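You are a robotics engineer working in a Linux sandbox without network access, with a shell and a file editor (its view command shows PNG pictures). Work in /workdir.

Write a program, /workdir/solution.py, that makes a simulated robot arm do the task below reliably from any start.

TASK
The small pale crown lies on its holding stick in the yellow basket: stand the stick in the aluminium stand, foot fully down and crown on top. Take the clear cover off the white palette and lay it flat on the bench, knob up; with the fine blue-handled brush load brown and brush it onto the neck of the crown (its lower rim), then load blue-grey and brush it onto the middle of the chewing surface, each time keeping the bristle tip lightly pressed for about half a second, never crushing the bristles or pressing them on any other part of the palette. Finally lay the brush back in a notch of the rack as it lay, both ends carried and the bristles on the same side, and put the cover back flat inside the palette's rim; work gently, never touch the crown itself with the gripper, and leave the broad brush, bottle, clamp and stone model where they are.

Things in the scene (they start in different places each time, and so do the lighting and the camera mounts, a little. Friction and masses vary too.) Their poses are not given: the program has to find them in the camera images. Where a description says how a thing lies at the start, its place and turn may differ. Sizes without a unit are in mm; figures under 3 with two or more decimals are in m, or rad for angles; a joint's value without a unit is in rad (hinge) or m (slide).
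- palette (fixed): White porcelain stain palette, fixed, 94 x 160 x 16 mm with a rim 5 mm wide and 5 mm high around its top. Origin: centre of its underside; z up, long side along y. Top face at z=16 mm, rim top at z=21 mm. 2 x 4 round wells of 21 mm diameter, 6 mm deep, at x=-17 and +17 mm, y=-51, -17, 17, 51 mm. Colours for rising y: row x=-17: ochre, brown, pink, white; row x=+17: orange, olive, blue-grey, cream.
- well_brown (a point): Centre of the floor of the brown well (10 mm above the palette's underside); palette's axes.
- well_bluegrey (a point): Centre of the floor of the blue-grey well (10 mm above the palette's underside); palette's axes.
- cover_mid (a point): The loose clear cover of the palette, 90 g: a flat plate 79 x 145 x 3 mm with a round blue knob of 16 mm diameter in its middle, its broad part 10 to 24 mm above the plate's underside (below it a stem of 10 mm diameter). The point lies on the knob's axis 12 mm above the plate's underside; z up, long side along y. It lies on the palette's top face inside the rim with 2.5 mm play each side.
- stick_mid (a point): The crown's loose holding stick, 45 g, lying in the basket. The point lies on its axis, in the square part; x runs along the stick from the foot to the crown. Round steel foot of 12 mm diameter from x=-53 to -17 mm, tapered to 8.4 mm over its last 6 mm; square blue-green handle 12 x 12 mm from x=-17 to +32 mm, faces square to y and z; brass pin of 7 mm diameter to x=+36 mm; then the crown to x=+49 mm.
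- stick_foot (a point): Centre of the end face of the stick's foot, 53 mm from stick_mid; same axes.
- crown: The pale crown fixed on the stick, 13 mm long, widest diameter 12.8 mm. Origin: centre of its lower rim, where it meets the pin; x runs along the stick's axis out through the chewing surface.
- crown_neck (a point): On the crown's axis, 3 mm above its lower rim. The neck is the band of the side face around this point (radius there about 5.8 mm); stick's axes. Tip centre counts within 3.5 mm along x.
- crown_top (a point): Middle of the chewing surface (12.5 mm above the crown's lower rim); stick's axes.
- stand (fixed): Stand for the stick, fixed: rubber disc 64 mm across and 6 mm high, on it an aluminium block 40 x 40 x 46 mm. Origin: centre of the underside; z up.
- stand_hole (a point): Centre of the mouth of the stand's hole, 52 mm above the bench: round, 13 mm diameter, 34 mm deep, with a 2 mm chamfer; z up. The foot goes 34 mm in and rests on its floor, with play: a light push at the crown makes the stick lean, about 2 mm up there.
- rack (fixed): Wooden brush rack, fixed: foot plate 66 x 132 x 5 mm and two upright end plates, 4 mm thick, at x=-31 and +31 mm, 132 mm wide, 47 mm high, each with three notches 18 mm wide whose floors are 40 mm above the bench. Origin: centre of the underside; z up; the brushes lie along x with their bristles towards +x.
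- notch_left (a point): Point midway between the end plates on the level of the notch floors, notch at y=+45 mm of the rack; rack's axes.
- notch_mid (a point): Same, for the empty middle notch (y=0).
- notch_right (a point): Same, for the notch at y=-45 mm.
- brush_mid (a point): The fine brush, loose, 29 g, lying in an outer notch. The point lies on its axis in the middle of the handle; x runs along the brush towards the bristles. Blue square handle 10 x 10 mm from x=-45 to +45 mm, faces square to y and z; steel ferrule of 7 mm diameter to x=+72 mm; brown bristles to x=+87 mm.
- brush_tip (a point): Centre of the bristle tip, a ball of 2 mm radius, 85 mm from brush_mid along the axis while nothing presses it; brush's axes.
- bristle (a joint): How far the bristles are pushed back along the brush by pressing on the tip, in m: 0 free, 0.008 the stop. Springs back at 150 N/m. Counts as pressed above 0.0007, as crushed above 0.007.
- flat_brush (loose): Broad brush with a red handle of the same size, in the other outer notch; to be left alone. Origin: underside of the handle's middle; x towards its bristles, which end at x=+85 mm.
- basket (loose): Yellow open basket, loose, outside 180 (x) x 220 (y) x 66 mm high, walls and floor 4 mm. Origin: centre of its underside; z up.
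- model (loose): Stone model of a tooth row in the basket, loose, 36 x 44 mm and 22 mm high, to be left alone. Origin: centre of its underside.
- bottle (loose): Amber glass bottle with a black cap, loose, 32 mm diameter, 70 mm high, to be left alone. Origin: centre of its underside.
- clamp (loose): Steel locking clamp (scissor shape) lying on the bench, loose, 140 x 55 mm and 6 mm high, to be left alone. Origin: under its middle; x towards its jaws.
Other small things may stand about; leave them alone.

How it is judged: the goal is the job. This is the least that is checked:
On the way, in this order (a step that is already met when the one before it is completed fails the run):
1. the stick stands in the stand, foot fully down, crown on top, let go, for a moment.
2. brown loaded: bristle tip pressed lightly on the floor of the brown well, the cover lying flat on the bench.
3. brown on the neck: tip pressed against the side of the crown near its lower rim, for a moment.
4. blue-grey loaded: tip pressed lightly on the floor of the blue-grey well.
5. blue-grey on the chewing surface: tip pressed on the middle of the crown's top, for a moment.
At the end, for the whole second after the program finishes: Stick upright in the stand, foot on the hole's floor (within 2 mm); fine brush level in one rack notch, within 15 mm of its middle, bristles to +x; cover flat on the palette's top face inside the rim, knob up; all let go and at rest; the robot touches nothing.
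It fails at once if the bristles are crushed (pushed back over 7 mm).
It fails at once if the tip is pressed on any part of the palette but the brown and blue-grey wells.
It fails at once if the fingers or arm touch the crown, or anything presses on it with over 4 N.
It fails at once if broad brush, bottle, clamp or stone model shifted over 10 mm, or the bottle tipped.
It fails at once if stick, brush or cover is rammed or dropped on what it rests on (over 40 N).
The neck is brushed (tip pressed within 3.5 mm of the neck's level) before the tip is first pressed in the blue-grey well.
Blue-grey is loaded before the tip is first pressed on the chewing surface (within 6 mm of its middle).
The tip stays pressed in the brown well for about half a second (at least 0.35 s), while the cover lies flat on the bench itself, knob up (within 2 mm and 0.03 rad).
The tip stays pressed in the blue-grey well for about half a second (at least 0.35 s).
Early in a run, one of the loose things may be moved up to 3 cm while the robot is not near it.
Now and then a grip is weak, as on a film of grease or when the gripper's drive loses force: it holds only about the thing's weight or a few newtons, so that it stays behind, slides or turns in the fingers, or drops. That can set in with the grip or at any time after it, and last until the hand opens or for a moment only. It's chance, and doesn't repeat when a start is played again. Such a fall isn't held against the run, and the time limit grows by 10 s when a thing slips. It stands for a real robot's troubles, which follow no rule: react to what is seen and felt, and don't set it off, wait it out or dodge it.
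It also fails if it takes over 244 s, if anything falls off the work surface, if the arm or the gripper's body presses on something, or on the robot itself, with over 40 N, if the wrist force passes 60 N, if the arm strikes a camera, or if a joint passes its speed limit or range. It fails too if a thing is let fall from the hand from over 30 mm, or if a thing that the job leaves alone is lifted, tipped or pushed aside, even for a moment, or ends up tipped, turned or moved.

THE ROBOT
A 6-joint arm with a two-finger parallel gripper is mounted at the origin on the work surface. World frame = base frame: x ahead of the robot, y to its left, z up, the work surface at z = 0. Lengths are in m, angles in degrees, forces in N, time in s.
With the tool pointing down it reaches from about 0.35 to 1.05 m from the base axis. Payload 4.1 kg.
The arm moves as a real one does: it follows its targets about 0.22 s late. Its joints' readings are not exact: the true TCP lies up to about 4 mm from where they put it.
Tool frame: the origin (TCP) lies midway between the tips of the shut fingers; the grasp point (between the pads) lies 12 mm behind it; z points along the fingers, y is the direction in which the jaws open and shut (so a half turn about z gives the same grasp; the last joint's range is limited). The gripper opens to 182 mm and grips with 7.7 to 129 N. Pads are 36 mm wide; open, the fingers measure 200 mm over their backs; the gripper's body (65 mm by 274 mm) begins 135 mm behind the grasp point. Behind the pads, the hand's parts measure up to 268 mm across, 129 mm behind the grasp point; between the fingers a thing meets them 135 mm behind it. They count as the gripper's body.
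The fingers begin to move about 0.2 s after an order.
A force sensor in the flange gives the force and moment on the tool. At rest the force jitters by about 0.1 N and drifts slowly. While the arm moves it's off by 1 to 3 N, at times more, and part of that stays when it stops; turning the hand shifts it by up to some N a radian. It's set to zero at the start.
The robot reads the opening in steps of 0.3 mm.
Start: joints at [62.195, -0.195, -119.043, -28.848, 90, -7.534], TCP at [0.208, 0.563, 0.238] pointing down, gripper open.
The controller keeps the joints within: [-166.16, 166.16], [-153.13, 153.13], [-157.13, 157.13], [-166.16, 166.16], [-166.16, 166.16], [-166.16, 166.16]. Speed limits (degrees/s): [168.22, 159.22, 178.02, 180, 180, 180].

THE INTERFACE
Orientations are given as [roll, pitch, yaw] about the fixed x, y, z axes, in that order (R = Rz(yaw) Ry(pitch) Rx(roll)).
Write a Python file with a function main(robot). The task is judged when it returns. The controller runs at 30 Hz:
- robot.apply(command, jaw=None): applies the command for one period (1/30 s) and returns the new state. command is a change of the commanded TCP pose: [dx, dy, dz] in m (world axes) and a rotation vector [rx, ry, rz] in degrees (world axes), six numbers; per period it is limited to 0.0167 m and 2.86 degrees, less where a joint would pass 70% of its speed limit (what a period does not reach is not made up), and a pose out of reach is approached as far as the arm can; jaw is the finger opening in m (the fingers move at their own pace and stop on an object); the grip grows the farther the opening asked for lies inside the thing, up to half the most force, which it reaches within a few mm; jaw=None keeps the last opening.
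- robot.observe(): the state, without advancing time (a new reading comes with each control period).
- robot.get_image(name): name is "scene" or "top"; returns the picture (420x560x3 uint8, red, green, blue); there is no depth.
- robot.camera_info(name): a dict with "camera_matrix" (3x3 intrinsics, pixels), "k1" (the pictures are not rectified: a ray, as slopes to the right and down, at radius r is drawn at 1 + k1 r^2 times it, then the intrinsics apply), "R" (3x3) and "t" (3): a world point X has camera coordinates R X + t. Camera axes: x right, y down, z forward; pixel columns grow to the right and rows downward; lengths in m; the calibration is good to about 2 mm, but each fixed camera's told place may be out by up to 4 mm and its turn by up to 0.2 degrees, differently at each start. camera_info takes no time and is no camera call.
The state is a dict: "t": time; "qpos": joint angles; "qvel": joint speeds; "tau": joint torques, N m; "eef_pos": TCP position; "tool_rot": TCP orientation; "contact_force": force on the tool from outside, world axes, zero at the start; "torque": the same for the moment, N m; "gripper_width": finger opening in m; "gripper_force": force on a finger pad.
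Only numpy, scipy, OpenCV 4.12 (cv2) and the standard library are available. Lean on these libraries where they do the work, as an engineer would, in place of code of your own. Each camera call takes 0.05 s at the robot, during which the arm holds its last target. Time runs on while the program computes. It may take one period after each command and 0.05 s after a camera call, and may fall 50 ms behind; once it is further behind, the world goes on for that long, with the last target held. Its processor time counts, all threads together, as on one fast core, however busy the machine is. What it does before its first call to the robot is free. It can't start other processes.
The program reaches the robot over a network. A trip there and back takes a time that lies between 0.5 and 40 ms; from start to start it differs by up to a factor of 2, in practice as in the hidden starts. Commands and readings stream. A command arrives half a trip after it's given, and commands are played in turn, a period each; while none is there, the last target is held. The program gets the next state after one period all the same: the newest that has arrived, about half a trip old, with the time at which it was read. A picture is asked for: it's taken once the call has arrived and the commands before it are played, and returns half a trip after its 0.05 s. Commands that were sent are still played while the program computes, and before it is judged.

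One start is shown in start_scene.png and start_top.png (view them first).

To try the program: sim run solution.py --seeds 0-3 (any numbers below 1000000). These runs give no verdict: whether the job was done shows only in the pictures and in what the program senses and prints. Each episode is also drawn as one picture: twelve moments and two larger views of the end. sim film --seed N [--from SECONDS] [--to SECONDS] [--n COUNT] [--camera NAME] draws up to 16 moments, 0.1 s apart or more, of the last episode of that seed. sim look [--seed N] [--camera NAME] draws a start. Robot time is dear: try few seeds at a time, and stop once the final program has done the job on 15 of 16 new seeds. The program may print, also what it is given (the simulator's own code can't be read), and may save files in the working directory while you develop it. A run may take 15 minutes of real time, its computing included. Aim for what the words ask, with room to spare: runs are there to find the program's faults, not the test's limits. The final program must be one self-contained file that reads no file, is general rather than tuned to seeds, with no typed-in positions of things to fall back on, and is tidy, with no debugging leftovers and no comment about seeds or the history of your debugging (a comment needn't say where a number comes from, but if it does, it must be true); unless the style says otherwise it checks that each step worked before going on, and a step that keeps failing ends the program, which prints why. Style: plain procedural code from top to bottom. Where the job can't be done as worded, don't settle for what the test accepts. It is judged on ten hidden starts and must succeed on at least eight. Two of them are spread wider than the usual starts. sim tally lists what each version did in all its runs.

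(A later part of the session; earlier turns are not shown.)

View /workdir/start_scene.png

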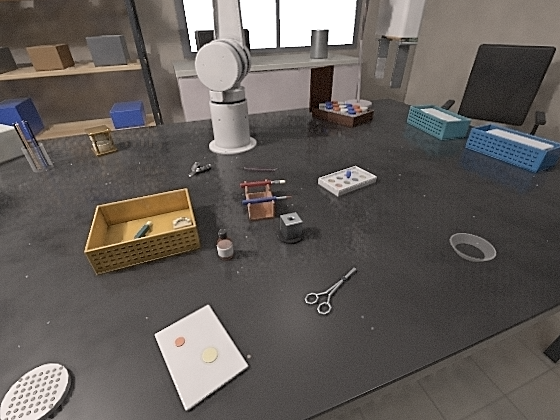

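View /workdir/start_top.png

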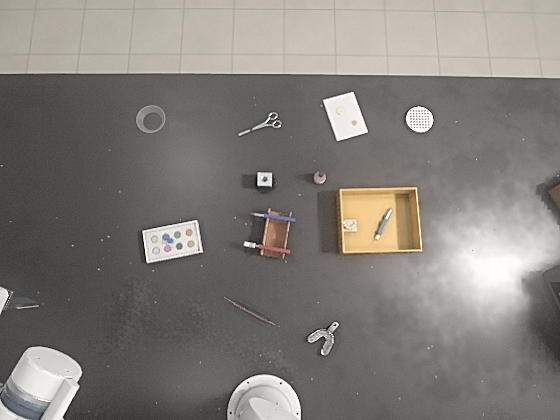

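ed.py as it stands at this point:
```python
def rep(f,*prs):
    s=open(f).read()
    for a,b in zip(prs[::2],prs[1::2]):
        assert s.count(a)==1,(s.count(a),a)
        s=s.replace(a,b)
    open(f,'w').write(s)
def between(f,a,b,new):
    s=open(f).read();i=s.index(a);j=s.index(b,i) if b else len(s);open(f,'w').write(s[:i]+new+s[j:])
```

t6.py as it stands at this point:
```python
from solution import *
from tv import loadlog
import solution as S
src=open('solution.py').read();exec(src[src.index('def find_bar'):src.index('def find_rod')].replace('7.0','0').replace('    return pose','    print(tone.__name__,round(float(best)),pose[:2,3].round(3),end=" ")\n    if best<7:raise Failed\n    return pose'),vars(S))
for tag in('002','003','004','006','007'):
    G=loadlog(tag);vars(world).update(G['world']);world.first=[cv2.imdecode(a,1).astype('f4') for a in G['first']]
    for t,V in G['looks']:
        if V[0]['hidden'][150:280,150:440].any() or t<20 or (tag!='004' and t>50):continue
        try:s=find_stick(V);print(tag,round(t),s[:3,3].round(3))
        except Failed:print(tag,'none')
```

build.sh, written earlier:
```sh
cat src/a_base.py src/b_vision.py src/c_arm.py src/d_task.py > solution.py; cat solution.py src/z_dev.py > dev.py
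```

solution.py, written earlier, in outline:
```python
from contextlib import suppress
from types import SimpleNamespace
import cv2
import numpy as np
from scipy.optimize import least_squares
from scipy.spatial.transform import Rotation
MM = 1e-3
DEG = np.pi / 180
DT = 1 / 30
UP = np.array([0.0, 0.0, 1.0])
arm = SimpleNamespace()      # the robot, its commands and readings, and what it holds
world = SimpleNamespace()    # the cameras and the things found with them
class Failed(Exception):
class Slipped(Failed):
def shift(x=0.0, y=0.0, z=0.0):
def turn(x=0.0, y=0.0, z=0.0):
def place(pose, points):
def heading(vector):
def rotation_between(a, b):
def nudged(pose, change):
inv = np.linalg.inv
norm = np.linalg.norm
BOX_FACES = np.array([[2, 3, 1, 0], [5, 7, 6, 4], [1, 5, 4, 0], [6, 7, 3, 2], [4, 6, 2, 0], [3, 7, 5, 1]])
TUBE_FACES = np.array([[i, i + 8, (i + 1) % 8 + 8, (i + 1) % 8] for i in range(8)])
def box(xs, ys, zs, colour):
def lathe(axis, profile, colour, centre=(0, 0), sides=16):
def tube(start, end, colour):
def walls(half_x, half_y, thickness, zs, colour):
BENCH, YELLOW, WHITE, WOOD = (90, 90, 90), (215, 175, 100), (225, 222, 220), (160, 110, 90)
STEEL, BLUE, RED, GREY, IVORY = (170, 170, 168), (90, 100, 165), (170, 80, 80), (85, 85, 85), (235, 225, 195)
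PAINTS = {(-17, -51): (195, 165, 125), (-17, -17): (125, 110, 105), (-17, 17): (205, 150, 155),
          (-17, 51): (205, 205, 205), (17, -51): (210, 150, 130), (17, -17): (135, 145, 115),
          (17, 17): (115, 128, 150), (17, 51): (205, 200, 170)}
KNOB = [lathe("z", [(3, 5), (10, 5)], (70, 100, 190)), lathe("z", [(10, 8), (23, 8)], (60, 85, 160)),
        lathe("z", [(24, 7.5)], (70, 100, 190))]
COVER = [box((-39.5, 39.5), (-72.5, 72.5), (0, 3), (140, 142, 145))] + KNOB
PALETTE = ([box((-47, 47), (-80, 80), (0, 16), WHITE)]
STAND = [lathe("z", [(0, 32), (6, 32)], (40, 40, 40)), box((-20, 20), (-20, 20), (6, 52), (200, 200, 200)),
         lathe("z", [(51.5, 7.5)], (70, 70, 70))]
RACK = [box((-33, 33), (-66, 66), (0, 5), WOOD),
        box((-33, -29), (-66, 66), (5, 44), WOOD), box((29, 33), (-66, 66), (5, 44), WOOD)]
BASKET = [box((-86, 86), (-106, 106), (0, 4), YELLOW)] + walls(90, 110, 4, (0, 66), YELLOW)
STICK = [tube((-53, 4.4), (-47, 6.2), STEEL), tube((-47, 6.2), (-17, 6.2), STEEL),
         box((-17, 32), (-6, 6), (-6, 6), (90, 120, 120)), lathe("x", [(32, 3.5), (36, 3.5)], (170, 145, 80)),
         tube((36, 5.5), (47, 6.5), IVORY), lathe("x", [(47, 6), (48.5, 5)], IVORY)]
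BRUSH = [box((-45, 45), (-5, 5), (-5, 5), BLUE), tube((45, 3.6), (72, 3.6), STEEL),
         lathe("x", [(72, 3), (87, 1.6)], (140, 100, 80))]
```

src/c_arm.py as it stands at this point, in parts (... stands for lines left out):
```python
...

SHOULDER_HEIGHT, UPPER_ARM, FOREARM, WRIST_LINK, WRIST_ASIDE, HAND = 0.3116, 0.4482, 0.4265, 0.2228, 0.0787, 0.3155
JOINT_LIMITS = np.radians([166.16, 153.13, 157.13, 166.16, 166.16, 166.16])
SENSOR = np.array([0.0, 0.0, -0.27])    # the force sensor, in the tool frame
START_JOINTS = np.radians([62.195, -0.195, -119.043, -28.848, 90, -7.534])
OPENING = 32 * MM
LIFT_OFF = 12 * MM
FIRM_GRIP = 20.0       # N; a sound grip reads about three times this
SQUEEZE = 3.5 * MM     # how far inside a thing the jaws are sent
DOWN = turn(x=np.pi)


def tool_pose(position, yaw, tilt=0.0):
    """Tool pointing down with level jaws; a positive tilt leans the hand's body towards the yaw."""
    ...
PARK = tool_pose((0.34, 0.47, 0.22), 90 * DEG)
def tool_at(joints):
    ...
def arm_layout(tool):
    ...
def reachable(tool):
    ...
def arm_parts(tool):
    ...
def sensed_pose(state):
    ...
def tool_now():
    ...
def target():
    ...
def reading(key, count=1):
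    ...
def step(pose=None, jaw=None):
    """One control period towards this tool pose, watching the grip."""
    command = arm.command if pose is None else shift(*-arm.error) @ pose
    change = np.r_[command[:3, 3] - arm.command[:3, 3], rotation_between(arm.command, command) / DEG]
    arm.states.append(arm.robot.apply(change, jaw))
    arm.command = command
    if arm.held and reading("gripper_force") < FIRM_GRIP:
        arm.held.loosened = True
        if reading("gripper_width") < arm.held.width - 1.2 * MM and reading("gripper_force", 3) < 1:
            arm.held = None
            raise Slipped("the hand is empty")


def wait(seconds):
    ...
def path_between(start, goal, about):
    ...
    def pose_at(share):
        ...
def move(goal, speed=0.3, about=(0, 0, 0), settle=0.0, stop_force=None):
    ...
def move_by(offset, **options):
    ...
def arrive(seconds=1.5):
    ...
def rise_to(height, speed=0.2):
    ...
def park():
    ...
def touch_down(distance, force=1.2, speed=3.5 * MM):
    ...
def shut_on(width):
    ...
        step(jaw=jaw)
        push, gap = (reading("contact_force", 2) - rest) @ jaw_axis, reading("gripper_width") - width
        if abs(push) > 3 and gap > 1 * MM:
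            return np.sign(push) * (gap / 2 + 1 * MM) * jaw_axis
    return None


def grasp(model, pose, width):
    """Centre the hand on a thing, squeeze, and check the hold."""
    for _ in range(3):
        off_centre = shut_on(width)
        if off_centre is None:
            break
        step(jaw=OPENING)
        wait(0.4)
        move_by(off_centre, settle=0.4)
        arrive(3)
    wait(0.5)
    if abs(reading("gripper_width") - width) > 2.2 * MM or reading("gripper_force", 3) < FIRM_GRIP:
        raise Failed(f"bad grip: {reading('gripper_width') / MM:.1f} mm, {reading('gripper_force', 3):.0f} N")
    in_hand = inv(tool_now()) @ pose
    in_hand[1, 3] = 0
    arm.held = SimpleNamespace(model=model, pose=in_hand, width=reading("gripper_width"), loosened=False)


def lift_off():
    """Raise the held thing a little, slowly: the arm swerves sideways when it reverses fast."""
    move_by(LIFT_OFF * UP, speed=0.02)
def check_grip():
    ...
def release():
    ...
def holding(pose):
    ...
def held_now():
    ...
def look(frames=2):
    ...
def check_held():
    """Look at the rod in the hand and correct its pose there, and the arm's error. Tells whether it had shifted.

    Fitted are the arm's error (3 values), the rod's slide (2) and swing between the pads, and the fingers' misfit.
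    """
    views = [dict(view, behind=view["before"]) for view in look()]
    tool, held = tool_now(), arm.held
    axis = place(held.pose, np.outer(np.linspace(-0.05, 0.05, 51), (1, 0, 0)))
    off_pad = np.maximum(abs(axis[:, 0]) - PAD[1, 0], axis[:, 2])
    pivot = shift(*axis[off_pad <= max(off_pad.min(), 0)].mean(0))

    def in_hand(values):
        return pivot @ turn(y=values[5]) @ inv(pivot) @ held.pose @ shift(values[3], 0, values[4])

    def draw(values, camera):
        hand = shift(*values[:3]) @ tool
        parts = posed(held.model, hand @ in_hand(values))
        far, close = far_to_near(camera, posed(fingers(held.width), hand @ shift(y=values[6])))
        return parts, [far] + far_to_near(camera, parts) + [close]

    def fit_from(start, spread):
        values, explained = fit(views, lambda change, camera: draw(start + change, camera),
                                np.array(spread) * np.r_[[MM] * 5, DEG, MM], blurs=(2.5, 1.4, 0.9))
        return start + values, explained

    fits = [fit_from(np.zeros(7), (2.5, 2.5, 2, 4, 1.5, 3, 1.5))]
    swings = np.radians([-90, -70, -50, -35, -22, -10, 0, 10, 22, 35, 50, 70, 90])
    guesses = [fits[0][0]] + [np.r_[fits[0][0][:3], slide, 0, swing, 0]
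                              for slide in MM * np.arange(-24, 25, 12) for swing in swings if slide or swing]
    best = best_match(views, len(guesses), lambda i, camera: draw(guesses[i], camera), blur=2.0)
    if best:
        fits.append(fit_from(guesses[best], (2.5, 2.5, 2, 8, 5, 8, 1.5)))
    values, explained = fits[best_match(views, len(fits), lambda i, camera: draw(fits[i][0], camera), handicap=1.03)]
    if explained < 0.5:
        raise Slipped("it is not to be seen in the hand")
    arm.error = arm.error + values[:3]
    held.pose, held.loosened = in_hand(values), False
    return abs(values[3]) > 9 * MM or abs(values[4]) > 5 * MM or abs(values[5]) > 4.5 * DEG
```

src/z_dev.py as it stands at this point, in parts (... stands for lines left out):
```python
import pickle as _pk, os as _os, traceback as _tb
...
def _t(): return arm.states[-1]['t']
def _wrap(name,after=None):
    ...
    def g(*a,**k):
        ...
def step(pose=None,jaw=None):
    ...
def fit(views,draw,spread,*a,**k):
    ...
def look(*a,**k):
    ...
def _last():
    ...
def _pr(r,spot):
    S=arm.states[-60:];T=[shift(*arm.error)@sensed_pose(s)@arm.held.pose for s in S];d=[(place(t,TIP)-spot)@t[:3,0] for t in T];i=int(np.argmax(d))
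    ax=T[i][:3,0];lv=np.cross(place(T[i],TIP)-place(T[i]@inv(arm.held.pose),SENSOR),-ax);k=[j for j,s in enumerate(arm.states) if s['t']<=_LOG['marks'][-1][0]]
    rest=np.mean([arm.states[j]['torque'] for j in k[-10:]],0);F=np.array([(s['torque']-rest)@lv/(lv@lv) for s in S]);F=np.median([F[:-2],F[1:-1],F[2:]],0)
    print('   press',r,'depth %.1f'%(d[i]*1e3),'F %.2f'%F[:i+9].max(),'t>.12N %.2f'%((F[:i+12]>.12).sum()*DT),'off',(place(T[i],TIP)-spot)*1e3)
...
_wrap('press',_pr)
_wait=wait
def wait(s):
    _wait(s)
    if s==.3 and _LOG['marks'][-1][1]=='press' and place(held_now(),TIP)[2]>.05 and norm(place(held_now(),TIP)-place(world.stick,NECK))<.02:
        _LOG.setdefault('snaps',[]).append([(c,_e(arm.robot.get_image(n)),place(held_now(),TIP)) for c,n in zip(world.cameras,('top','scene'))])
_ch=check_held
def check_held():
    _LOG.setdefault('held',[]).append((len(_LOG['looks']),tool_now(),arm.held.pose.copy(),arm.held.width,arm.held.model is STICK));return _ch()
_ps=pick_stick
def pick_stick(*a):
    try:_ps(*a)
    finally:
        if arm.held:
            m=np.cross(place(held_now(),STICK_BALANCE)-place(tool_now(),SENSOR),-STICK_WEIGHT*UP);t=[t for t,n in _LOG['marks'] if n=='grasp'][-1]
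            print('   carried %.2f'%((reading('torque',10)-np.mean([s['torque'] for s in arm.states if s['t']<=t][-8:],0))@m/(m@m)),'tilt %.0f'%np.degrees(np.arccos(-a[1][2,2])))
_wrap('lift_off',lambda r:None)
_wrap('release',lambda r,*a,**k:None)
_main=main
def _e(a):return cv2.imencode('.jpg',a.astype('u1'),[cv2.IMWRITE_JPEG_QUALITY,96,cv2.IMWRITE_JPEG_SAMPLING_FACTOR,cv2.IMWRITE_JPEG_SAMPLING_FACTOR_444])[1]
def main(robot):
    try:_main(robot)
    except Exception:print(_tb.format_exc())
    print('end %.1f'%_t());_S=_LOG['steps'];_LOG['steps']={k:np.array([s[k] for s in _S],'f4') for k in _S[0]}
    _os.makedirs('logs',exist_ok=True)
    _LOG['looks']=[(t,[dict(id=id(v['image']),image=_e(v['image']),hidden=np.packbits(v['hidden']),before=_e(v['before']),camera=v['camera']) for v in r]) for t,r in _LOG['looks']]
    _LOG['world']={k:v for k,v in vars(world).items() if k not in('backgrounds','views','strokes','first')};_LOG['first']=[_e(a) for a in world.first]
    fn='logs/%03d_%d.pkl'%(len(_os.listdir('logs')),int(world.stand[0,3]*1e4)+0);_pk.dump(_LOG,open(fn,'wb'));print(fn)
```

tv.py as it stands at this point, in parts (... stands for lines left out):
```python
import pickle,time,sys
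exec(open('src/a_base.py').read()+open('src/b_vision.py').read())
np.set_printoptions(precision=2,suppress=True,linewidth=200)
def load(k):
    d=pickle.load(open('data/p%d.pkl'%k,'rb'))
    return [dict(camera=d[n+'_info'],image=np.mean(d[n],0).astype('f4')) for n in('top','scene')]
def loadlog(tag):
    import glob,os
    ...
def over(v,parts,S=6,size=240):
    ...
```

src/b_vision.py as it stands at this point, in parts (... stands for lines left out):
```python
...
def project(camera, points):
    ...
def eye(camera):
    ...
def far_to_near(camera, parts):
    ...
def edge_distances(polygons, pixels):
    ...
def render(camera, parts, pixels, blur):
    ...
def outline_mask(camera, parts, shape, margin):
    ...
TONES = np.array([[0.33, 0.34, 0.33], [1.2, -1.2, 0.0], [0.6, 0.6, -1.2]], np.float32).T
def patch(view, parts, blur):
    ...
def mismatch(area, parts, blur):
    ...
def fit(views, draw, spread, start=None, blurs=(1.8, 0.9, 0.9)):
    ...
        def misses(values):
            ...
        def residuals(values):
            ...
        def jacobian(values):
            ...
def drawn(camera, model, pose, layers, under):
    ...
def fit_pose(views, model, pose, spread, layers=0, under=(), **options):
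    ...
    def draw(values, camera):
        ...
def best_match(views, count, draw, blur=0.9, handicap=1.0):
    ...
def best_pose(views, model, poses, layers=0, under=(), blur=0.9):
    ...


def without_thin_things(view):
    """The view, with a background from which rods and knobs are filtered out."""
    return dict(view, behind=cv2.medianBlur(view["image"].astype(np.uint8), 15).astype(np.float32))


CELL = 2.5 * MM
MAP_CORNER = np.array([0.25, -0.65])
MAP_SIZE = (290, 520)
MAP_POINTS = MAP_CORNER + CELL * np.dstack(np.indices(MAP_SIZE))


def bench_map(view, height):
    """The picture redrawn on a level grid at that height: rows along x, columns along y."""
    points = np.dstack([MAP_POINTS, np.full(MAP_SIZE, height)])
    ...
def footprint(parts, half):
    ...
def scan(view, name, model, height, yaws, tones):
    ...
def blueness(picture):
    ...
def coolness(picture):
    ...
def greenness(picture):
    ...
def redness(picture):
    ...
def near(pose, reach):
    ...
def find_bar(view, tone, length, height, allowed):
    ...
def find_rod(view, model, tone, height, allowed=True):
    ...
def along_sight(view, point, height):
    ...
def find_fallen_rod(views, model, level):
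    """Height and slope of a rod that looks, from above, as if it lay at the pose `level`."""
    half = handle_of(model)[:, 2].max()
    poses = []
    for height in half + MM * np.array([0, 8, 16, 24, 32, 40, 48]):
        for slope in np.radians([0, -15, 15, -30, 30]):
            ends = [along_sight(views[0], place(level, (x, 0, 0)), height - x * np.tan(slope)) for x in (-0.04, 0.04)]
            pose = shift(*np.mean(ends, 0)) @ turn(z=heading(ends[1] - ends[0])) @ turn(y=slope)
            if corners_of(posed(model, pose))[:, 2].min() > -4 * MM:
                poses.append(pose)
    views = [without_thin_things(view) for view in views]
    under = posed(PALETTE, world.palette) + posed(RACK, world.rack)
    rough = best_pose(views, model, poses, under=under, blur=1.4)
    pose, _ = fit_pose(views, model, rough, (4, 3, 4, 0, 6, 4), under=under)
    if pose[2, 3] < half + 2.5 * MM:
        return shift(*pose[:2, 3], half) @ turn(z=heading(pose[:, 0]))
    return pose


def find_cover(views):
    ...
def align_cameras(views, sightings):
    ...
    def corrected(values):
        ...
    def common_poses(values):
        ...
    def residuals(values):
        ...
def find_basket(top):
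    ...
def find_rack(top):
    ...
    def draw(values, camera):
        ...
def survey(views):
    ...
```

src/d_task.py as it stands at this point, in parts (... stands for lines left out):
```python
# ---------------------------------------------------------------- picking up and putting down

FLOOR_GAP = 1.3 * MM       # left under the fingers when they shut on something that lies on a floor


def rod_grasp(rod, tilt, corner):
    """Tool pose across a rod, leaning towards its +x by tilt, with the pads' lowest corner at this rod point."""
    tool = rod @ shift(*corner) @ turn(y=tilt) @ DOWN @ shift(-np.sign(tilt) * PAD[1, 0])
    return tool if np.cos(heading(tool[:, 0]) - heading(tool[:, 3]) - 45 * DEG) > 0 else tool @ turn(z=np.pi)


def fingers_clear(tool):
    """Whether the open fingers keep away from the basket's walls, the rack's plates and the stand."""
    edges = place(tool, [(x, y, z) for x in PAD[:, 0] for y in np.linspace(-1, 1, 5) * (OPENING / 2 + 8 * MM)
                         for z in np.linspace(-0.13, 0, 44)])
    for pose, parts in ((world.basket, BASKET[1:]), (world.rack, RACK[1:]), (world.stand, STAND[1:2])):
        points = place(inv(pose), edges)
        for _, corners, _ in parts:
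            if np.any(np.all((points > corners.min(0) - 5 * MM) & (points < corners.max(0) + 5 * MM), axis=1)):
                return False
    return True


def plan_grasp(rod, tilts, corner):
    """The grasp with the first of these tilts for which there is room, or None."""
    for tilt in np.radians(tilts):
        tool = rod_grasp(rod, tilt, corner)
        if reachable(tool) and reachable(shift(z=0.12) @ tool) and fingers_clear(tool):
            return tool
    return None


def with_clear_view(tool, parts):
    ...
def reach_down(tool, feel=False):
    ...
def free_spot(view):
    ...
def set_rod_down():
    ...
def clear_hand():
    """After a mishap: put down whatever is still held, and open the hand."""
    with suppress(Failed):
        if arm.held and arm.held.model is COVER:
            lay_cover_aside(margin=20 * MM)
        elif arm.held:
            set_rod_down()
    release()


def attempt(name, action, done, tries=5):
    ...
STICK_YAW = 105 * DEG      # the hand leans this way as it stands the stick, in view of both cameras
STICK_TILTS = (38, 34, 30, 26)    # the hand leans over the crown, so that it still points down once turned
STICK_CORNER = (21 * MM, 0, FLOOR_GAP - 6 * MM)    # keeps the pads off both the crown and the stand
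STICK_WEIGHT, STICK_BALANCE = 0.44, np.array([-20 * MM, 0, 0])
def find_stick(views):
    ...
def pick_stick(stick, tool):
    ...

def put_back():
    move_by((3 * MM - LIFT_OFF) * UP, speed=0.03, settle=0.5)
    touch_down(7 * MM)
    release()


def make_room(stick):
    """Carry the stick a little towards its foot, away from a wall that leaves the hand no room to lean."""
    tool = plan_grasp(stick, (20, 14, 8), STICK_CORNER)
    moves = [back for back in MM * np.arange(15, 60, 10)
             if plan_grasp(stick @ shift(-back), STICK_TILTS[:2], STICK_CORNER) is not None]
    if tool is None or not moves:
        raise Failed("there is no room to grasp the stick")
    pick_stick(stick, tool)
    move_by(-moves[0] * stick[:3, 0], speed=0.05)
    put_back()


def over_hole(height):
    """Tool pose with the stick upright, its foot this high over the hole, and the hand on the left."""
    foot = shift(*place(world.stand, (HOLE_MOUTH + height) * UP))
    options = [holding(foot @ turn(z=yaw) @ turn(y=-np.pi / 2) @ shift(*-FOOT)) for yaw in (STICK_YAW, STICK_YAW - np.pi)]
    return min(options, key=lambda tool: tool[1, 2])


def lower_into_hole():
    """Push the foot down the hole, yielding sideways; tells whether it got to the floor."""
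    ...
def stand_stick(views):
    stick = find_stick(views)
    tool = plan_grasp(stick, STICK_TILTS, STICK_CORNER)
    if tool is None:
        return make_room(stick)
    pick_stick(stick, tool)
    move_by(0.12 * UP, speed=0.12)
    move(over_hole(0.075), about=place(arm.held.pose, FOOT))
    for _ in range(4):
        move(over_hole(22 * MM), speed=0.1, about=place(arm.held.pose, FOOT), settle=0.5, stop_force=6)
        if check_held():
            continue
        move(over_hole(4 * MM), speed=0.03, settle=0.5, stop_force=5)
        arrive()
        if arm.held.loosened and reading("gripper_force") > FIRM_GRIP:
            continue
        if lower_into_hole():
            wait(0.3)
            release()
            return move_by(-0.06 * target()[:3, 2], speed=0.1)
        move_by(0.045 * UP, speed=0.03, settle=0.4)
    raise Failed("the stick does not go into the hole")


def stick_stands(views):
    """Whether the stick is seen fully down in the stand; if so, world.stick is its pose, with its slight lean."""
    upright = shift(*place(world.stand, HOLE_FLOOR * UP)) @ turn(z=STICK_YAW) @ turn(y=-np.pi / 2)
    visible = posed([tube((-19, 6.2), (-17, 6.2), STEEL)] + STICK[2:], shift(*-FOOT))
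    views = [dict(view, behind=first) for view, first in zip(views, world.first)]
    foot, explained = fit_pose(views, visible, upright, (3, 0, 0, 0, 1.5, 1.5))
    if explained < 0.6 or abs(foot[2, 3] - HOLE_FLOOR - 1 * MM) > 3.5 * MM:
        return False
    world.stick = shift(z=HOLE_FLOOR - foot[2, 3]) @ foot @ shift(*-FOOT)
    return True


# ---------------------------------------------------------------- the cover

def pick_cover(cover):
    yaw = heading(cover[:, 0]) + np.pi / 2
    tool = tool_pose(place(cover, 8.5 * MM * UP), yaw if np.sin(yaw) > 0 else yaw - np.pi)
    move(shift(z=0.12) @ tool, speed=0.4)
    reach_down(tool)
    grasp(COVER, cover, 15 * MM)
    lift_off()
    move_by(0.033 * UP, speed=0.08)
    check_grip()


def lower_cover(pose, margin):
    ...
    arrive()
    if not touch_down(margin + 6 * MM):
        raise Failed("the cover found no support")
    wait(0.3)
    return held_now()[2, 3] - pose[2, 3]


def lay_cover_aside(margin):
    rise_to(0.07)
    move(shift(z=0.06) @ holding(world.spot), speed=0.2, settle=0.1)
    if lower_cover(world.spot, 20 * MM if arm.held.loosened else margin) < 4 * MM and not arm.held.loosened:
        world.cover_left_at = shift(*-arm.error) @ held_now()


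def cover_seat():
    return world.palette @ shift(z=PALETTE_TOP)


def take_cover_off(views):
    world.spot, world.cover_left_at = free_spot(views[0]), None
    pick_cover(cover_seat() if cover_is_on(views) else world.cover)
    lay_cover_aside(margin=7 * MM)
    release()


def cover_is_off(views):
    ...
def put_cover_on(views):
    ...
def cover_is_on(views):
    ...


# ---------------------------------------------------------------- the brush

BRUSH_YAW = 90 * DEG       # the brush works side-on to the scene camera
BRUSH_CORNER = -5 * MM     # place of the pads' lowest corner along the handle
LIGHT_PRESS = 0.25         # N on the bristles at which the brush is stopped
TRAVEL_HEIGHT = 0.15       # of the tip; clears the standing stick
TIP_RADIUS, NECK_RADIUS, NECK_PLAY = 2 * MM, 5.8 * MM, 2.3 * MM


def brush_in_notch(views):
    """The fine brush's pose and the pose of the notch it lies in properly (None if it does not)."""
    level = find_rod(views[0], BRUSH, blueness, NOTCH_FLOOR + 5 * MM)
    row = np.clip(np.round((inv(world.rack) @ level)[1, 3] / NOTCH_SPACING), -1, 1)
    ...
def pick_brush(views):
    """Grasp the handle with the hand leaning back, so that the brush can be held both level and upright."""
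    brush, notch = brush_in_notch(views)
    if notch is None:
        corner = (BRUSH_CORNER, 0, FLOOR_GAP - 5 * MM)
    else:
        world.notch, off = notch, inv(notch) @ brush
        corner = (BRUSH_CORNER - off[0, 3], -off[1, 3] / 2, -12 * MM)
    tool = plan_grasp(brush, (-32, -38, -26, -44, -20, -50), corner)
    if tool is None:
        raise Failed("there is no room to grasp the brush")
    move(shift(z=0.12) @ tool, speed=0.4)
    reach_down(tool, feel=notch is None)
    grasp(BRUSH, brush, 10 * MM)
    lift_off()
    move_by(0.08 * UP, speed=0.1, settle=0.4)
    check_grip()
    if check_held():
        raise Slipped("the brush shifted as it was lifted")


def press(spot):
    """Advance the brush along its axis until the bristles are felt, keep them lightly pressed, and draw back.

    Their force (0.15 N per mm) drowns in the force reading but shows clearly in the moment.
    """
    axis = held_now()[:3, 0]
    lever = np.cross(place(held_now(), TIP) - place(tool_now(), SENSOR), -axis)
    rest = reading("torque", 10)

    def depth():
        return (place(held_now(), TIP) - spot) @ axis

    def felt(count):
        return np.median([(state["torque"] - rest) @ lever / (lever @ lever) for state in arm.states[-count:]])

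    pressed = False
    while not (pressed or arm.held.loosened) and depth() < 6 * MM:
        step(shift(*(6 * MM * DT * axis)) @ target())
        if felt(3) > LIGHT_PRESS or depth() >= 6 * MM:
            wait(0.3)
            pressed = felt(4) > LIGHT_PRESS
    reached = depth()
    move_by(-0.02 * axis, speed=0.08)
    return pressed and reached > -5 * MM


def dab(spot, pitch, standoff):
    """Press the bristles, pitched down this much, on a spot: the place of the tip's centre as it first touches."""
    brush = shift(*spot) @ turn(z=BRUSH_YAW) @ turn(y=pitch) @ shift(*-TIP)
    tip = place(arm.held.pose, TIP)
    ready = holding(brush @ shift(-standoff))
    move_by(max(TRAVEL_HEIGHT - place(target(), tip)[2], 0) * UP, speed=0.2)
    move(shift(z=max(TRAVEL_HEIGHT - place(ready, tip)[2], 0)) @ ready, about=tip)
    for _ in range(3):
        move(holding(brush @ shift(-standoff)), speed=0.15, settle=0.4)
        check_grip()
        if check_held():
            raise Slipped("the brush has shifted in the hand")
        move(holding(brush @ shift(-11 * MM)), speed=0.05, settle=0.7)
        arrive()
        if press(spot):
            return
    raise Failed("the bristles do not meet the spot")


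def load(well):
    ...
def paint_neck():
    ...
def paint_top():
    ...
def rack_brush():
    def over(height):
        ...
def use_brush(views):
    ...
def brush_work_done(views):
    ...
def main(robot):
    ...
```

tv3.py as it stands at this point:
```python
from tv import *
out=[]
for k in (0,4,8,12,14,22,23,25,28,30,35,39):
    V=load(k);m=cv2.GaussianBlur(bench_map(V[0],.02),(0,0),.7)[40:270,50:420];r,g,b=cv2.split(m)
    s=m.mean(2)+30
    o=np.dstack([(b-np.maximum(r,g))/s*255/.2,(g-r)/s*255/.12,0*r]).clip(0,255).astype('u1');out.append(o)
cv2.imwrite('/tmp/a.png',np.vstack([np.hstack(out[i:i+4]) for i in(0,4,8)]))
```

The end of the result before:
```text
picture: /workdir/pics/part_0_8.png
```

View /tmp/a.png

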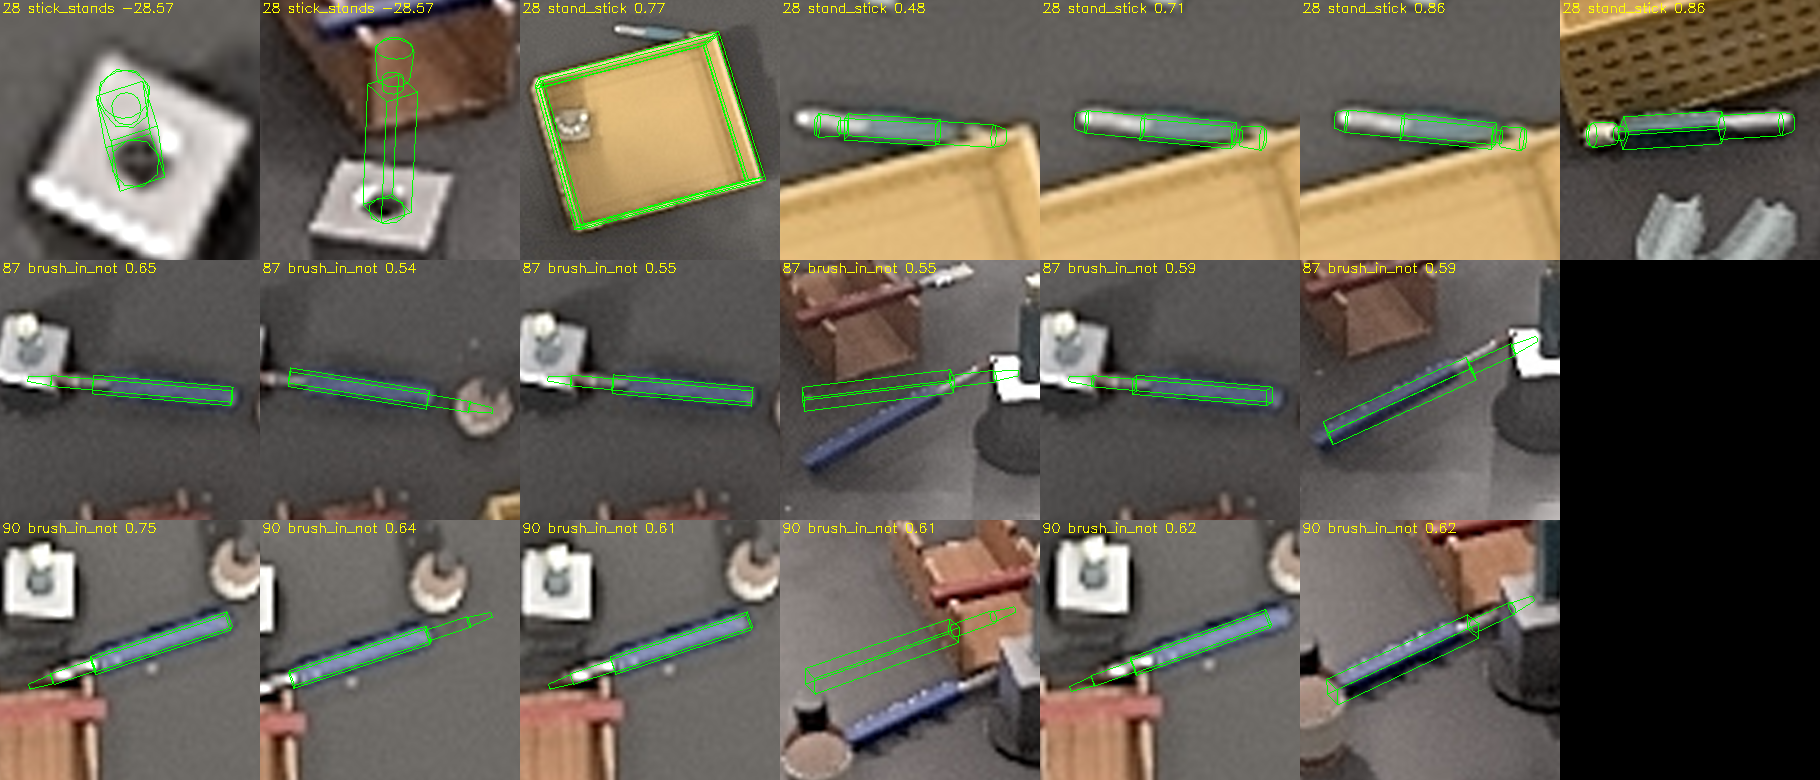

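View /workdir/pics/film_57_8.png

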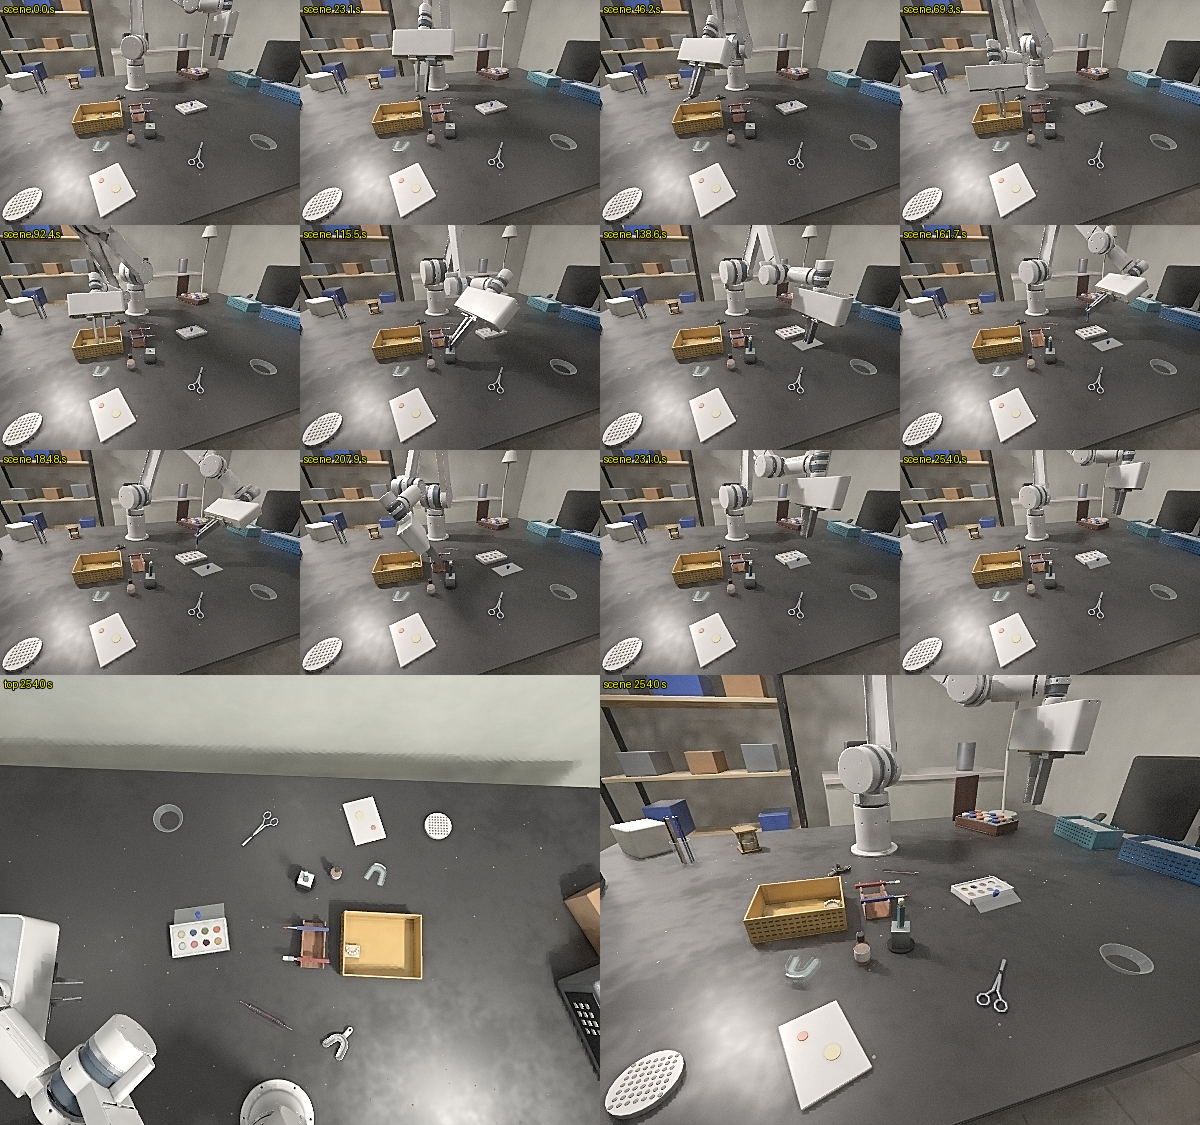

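```bash
cd /workdir; python3 - <<'E'
from ed import *
f='src/c_arm.py'
between(f,'def grasp(','    in_hand = inv(tool_now()) @ pose','''def grasp(model, pose, width):
    """Centre the hand on a thing and squeeze it; open and try again if the hold is not sound."""
    for _ in range(4):
        off_centre = shut_on(width)
        if off_centre is None:
            wait(0.5)
            if abs(reading("gripper_width") - width) < 2.2 * MM and reading("gripper_force", 3) > FIRM_GRIP:
                break
        step(jaw=OPENING)
        wait(0.5)
        if off_centre is not None:
            move_by(off_centre, settle=0.4, stop_force=10)
            arrive(3)
    else:
        raise Failed("the jaws get no sound hold")
''')
rep(f,'FIRM_GRIP = 20.0       # N; a sound grip reads about three times this','FIRM_GRIP = 35.0       # N; a sound grip reads about 64',
'def check_held():','def check_held(tolerance=1.0):','return abs(values[3]) > 9 * MM or abs(values[4]) > 5 * MM or abs(values[5]) > 4.5 * DEG','return bool(np.any(abs(values[3:6]) > tolerance * np.array([8 * MM, 5 * MM, 4.5 * DEG])))')
f='src/b_vision.py'
rep(f,'''    views = [without_thin_things(view) for view in views]
    under = posed(PALETTE, world.palette) + posed(RACK, world.rack)
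    rough = best_pose(views, model, poses, under=under, blur=1.4)
    pose, _ = fit_pose(views, model, rough, (4, 3, 4, 0, 6, 4), under=under)
''','''    views = against_start(views)
    pose, _ = fit_pose(views, model, best_pose(views, model, poses, blur=1.4), (4, 3, 4, 0, 6, 4))
''','''

CELL = 2.5''','''

def against_start(views):
    """The views, with the first pictures as their background."""
    return [dict(view, behind=first) for view, first in zip(views, world.first)]


CELL = 2.5''')
f='src/d_task.py'
rep(f,'''    views = [dict(view, behind=first) for view, first in zip(views, world.first)]
    foot, explained = fit_pose(views, visible''','''    foot, explained = fit_pose(against_start(views), visible''',
'''    tool = rod @ shift(*corner) @ turn(y=tilt) @ DOWN @ shift(-np.sign(tilt) * PAD[1, 0])
    return tool if np.cos(heading(tool[:, 0]) - heading(tool[:, 3]) - 45 * DEG) > 0 else tool @ turn(z=np.pi)
''','''    return handier(rod @ shift(*corner) @ turn(y=tilt) @ DOWN @ shift(-np.sign(tilt) * PAD[1, 0]))
''','def rod_grasp(','''def handier(tool):
    """This grasp or the same one half a turn round, whichever leaves the last joint more room."""
    return tool if np.cos(heading(tool[:, 0]) - heading(tool[:, 3]) - 45 * DEG) > 0 else tool @ turn(z=np.pi)


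def rod_grasp(''','''    if check_held():
        raise Slipped("the brush shifted as''','''    if check_held(tolerance=1.5):
        raise Slipped("the brush shifted as''','2 * MM, 5.8 * MM, 2.3 * MM','2 * MM, 5.8 * MM, 3.2 * MM','brush @ shift(-11 * MM)','brush @ shift(-12 * MM)')
between(f,'def fingers_clear','def plan_grasp','''def hand_clear(tool):
    """Whether the open hand keeps away from the basket's walls, the rack's plates, and the stand with the stick."""
    edges = [(x, y, z) for x in PAD[:, 0] for y in np.linspace(-1, 1, 5) * (OPENING / 2 + 8 * MM)
             for z in np.linspace(-0.13, 0, 44)]
    body = [(x, y, -0.141) for x in np.linspace(-0.033, 0.033, 5) for y in np.linspace(-0.137, 0.137, 20)]
    stand = [STAND[1], box((-8, 8), (-8, 8), (52, 120), IVORY)]
    for pose, parts in ((world.basket, BASKET[1:]), (world.rack, RACK[1:]), (world.stand, stand)):
        points = place(inv(pose) @ tool, edges + body)
        for _, corners, _ in parts:
            if np.any(np.all((points > corners.min(0) - 5 * MM) & (points < corners.max(0) + 5 * MM), axis=1)):
                return False
    return True


''')
s=open(f).read().replace('fingers_clear','hand_clear');open(f,'w').write(s)
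between(f,'def make_room','def over_hole','''def make_room(stick):
    """Move a stick that lies too near a wall for the hand to lean: towards its foot, or out onto the bench."""
    grasps = (plan_grasp(stick, (20, 14, 8), (x, *STICK_CORNER[1:])) for x in STICK_CORNER[0] - MM * np.arange(0, 50, 12))
    tool = next((tool for tool in grasps if tool is not None), None)
    if tool is None:
        raise Failed("there is no room to grasp the stick")
    pick_stick(stick, tool)
    for back in MM * np.arange(15, 50, 10):
        if plan_grasp(stick @ shift(-back), STICK_TILTS[:2], STICK_CORNER) is not None:
            move_by(-back * stick[:3, 0], speed=0.04, stop_force=3)
            return put_back()
    set_rod_down()
    release()


''')
between(f,'def pick_cover','    move(shift(z=0.12) @ tool, speed=0.4)\n    reach_down(tool)\n','''def pick_cover(cover, askew=False):
    """Grasp the knob. If the cover may be leaning on the palette, do so higher up and along that edge."""
    x, y = (inv(world.palette) @ cover)[:2, 3]
    yaw = heading(cover[:, 0]) + (0 if askew and abs(x) / 47 > abs(y) / 80 else np.pi / 2)
    tool = handier(tool_pose(place(cover, (12 if askew else 8.5) * MM * UP), yaw))
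''')
rep(f,'''    grasp(COVER, cover, 15 * MM)
''','''    grasp(COVER, cover, 15 * MM)
    arm.held.loosened = askew
''','''    pick_cover(cover_seat() if cover_is_on(views) else world.cover)
    lay_cover_aside(margin=7 * MM)
''','''    if cover_is_on(views):
        pick_cover(cover_seat())
    else:
        pick_cover(world.cover, askew=True)
    lay_cover_aside()
''','lay_cover_aside(margin=20 * MM)','arm.held.loosened = True\n            lay_cover_aside()')
between(f,'def lay_cover_aside','def cover_seat','''def lay_cover_aside():
    """Set the cover on the free spot, feeling for the bench from higher up if it may hang low or askew."""
    rise_to(0.07)
    move(shift(z=0.06) @ holding(world.spot), speed=0.2, settle=0.1)
    lower_cover(world.spot, (24 if arm.held.loosened else 7) * MM)
    if not arm.held.loosened:
        world.cover_left_at = shift(*-arm.error) @ held_now()


''')
between(f,'    pressed = False\n','def dab','''    def enough(count):    # short of the spot it may only be the stick sliding in its hole
        return felt(count) > LIGHT_PRESS * (1.0 if depth() > 0 else 1.5)

    pressed = False
    while not (pressed or arm.held.loosened) and depth() < DEEPEST:
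        step(shift(*(6 * MM * DT * axis)) @ target())
        if enough(3) or depth() >= DEEPEST:
            wait(0.3)
            pressed = enough(4)
    move_by(-0.02 * axis, speed=0.08)
    return pressed


''')
rep(f,'TRAVEL_HEIGHT = 0.15 ','DEEPEST = 6 * MM           # past the spot; the brush stops there even if nothing is felt\nTRAVEL_HEIGHT = 0.15 ')
rep('src/z_dev.py',"'t>.12N %.2f'","'travel %.1f'%(1e3*(d[i]-d[max([0]+[j+1 for j in range(min(i,len(F))) if F[j]<.1])])+.67),'t>.12N %.2f'",'F[:i+9].max()','np.median(F[i-2:i+3])',"_wrap('lift_off'","_wrap('shut_on',lambda r,w:print('   off centre',r*1e3) if r is not None else None)\n_wrap('lift_off'",
"print('end %.1f'%_t());","print('weak at',[round(float(b['t']),1) for a,b in zip(_LOG['steps'],_LOG['steps'][1:]) if a['gripper_force']>50 and b['gripper_force']<50 and not any(n=='release' and 0<b['t']-t<1 for t,n in _LOG['marks'])]);print('end %.1f'%_t());")
E
sh build.sh; cat > t6.py <<'E'
from solution import *
from tv import loadlog,over
T=[]
for tag,tt,M in(('010',28,STICK),('011',87,BRUSH),('012',89,BRUSH),('011',119,BRUSH)):
    G=loadlog(tag);vars(world).update(G['world']);world.first=[cv2.imdecode(a,1).astype('f4') for a in G['first']]
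    V=min(G['looks'],key=lambda l:abs(l[0]-tt))[1];P=find_stick(V) if M is STICK else brush_in_notch(V)[0];T+=[over(v,posed(M,P),size=220) for v in V]
    print(P[:3,3],P[2,0],[plan_grasp(P,(20,14,8),(x,0,-.0047)) is not None for x in(.021,.009,-.003,-.015,-.027)] if M is STICK else plan_grasp(P,(-32,-38,-26,-44,-20,-50),(-.005,0,-.0037)) is not None)
cv2.imwrite('/tmp/a.png',np.hstack(T))
E
python3 t6.py; (cat dev.py; echo "_DROPS+=[['lift_off',4,2.2]]") > devA.py;  sim run devA.py --seeds 8 >/tmp/o1 & sim run dev.py --seeds 12-14 > /tmp/o2; wait; cat /tmp/o1 /tmp/o2 | grep -v 'held False'
```

View /tmp/a.png

```text
[ 0.59 -0.29  0.01] 0.0 [False, False, False, False, True]
[ 0.68 -0.07  0.02] 0.3921980993532084 True
[ 0.62 -0.1   0.01] 0.0 True
[0.42 0.32 0.01] 0.0 True
seed 8: ran (83.01 s, 6.29 s of it while the program computed)
  peaks (forces smoothed over 0.04 s; joint_speed as a share of its limit): {'wrist_N': 7.66, 'joint_speed': 0.34}
  printed:
    0.0 stand_stick
       15.4 touch True 6.253639494378722
       19.9 grasp w 11.2 F 64.3 err [ 0.   0.  -2.3]
       carried 1.02 tilt 38
    32.4 lower_into_hole
       40.0 foot [-1.9  0.3 18.9] pad 59.1
       standing True [ 1.  12.9 17.2] expl 0.92
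    45.8 take_cover_off
       cover on True [ 0.9 -0.4  0.8] expl 0.92
       54.0 grasp w 15.0 F 39.1 err [ 6.  -0.9 -0.1]
       61.4 touch True [615.1 262.6   0.2]
       cover off True [616.7 262.9   0. ] yaw -0.3 expl 0.94 err [ 7.5 -0.6 -0.2]
    65.9 pick_brush
       brush [ 0.7 -2.   0. ] True [ 0.6 -0.3  0.6  5.9  2.4] expl 0.68
       79.1 grasp w 9.6 F 64.5 err [ 7.5 -0.6 -0.2]
    Traceback (most recent call last):
      File "/workdir/devA.py", line 1422, in main
        try:_main(robot)
            ~~~~~^^^^^^^
      File "/workdir/devA.py", line 1340, in main
        attempt("painting", use_brush, brush_work_done)
        ~~~~~~~^^^^^^^^^^^^^^^^^^^^^^^^^^^^^^^^^^^^^^^^
      File "/workdir/devA.py", line 952, in attempt
        action(world.views)
        ~~~~~~^^^^^^^^^^^^^
      File "/workdir/devA.py", line 1313, in use_brush
        pick_brush(views)
        ~~~~~~~~~~^^^^^^^
      File "/workdir/devA.py", line 1359, in g
        try: r=f(*a,**k)
               ~^^^^^^^^
      File "/workdir/devA.py", line 1217, in pick_brush
        if check_held(tolerance=1.5):
           ~~~~~~~~~~^^^^^^^^^^^^^^^
    TypeError: check_held() got an unexpected keyword argument 'tolerance'
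    
    weak at [75.4]
    end 81.7
    logs/016_6607.pkl
seed 8 drawn, picture: /workdir/pics/film_58_8.png
1 run
seed 12: ran (75.46 s, 6.31 s of it while the program computed)
  peaks (forces smoothed over 0.04 s; joint_speed as a share of its limit): {'wrist_N': 11.13, 'joint_speed': 0.36}
  printed:
    0.0 stand_stick
       15.1 touch True 4.613940229218492
       19.6 grasp w 11.2 F 64.3 err [ 0.   0.  -0.6]
       carried 1.03 tilt 38
    29.1 lower_into_hole
       37.4 foot [ 1.7 -0.9 18.2] pad 61.2
       standing True [  1.  -10.5   4.3] expl 0.93
    42.6 take_cover_off
       cover on True [-0.8  0.5 -0.4] expl 0.92
       50.6 grasp w 14.7 F 64.5 err [ 4.7  1.5 -1. ]
       58.1 touch True [365.1 380.1   0.1]
       cover off True [366.9 380.8   0. ] yaw -0.3 expl 0.96 err [ 6.3  2.  -1.1]
    61.8 pick_brush
       brush [-2.1  1.   0. ] True [ 1.2  0.1  0.2 -4.6 -2.6] expl 0.87
       71.5 grasp w 9.6 F 64.5 err [ 6.3  2.  -1.1]
    Traceback (most recent call last):
      File "/workdir/dev.py", line 1422, in main
        try:_main(robot)
            ~~~~~^^^^^^^
      File "/workdir/dev.py", line 1340, in main
        attempt("painting", use_brush, brush_work_done)
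        ~~~~~~~^^^^^^^^^^^^^^^^^^^^^^^^^^^^^^^^^^^^^^^^
      File "/workdir/dev.py", line 952, in attempt
        action(world.views)
        ~~~~~~^^^^^^^^^^^^^
      File "/workdir/dev.py", line 1313, in use_brush
        pick_brush(views)
        ~~~~~~~~~~^^^^^^^
      File "/workdir/dev.py", line 1359, in g
        try: r=f(*a,**k)
               ~^^^^^^^^
      File "/workdir/dev.py", line 1217, in pick_brush
        if check_held(tolerance=1.5):
           ~~~~~~~~~~^^^^^^^^^^^^^^^
    TypeError: check_held() got an unexpected keyword argument 'tolerance'
    
    weak at []
    end 74.1
    logs/013_6820.pkl
seed 13: ran (75.03 s, 6.64 s of it while the program computed)
  peaks (forces smoothed over 0.04 s; joint_speed as a share of its limit): {'wrist_N': 7.5, 'joint_speed': 0.34}
  printed:
    0.0 stand_stick
       15.8 touch True 4.779073886279208
       20.3 grasp w 11.2 F 64.4 err [ 0.   0.  -0.8]
       carried 0.88 tilt 34
    29.5 lower_into_hole
       35.9 foot [ 0.5 -1.2 19.3] pad 63.1
       standing True [  2.6 -11.6  -6.2] expl 0.89
    41.0 take_cover_off
       cover on True [-0.6  0.3 -0.4] expl 0.83
       49.3 grasp w 14.7 F 64.5 err [3.3 1.7 1.6]
       56.7 touch True [630.2 252.4   0.2]
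       cover off True [630.3 253.6   0. ] yaw -0.7 expl 0.92 err [3.3 2.9 1.4]
    61.2 pick_brush
       brush [-1.9  0.2  0. ] True [ 0.1 -0.2  1.4 -6.2  2.2] expl 0.79
       71.1 grasp w 9.6 F 64.5 err [3.3 2.9 1.4]
    Traceback (most recent call last):
      File "/workdir/dev.py", line 1422, in main
        try:_main(robot)
            ~~~~~^^^^^^^
      File "/workdir/dev.py", line 1340, in main
        attempt("painting", use_brush, brush_work_done)
        ~~~~~~~^^^^^^^^^^^^^^^^^^^^^^^^^^^^^^^^^^^^^^^^
      File "/workdir/dev.py", line 952, in attempt
        action(world.views)
        ~~~~~~^^^^^^^^^^^^^
      File "/workdir/dev.py", line 1313, in use_brush
        pick_brush(views)
        ~~~~~~~~~~^^^^^^^
      File "/workdir/dev.py", line 1359, in g
        try: r=f(*a,**k)
               ~^^^^^^^^
      File "/workdir/dev.py", line 1217, in pick_brush
        if check_held(tolerance=1.5):
           ~~~~~~~~~~^^^^^^^^^^^^^^^
    TypeError: check_held() got an unexpected keyword argument 'tolerance'
    
    weak at []
    end 73.7
    logs/015_6694.pkl
seed 14: ran (75.3 s, 6.28 s of it while the program computed)
  peaks (forces smoothed over 0.04 s; joint_speed as a share of its limit): {'wrist_N': 9.2, 'joint_speed': 0.37}
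  printed:
    0.0 stand_stick
       15.1 touch True 4.512869128842903
       19.6 grasp w 11.2 F 64.3 err [ 0.   0.  -0.5]
       carried 0.92 tilt 38
    28.6 lower_into_hole
       36.6 foot [ 1.   1.5 20.1] pad 65.4
       standing True [ 2.4 -3.6  9.4] expl 0.93
    41.7 take_cover_off
       cover on True [-0.1  0.6  0.8] expl 0.89
       49.8 grasp w 14.7 F 64.5 err [4.6 3.2 1.2]
       57.2 touch True [605.6 336.7   0.2]
       cover off True [603.1 337.3   0. ] yaw -0.0 expl 0.95 err [2.  3.8 1. ]
    61.5 pick_brush
       brush [-7.4  0.5  0. ] True [ 0.9 -0.3  2.2 -4.6  1.7] expl 0.81
       71.4 grasp w 9.6 F 64.5 err [2.  3.8 1. ]
    Traceback (most recent call last):
      File "/workdir/dev.py", line 1422, in main
        try:_main(robot)
            ~~~~~^^^^^^^
      File "/workdir/dev.py", line 1340, in main
        attempt("painting", use_brush, brush_work_done)
        ~~~~~~~^^^^^^^^^^^^^^^^^^^^^^^^^^^^^^^^^^^^^^^^
      File "/workdir/dev.py", line 952, in attempt
        action(world.views)
        ~~~~~~^^^^^^^^^^^^^
      File "/workdir/dev.py", line 1313, in use_brush
        pick_brush(views)
        ~~~~~~~~~~^^^^^^^
      File "/workdir/dev.py", line 1359, in g
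        try: r=f(*a,**k)
               ~^^^^^^^^
      File "/workdir/dev.py", line 1217, in pick_brush
        if check_held(tolerance=1.5):
           ~~~~~~~~~~^^^^^^^^^^^^^^^
    TypeError: check_held() got an unexpected keyword argument 'tolerance'
    
    weak at []
    end 74.0
    logs/014_6101.pkl
seed 12 drawn, picture: /workdir/pics/film_61_12.png
seed 13 drawn, picture: /workdir/pics/film_61_13.png
seed 14 drawn, picture: /workdir/pics/film_61_14.png
3 run
```

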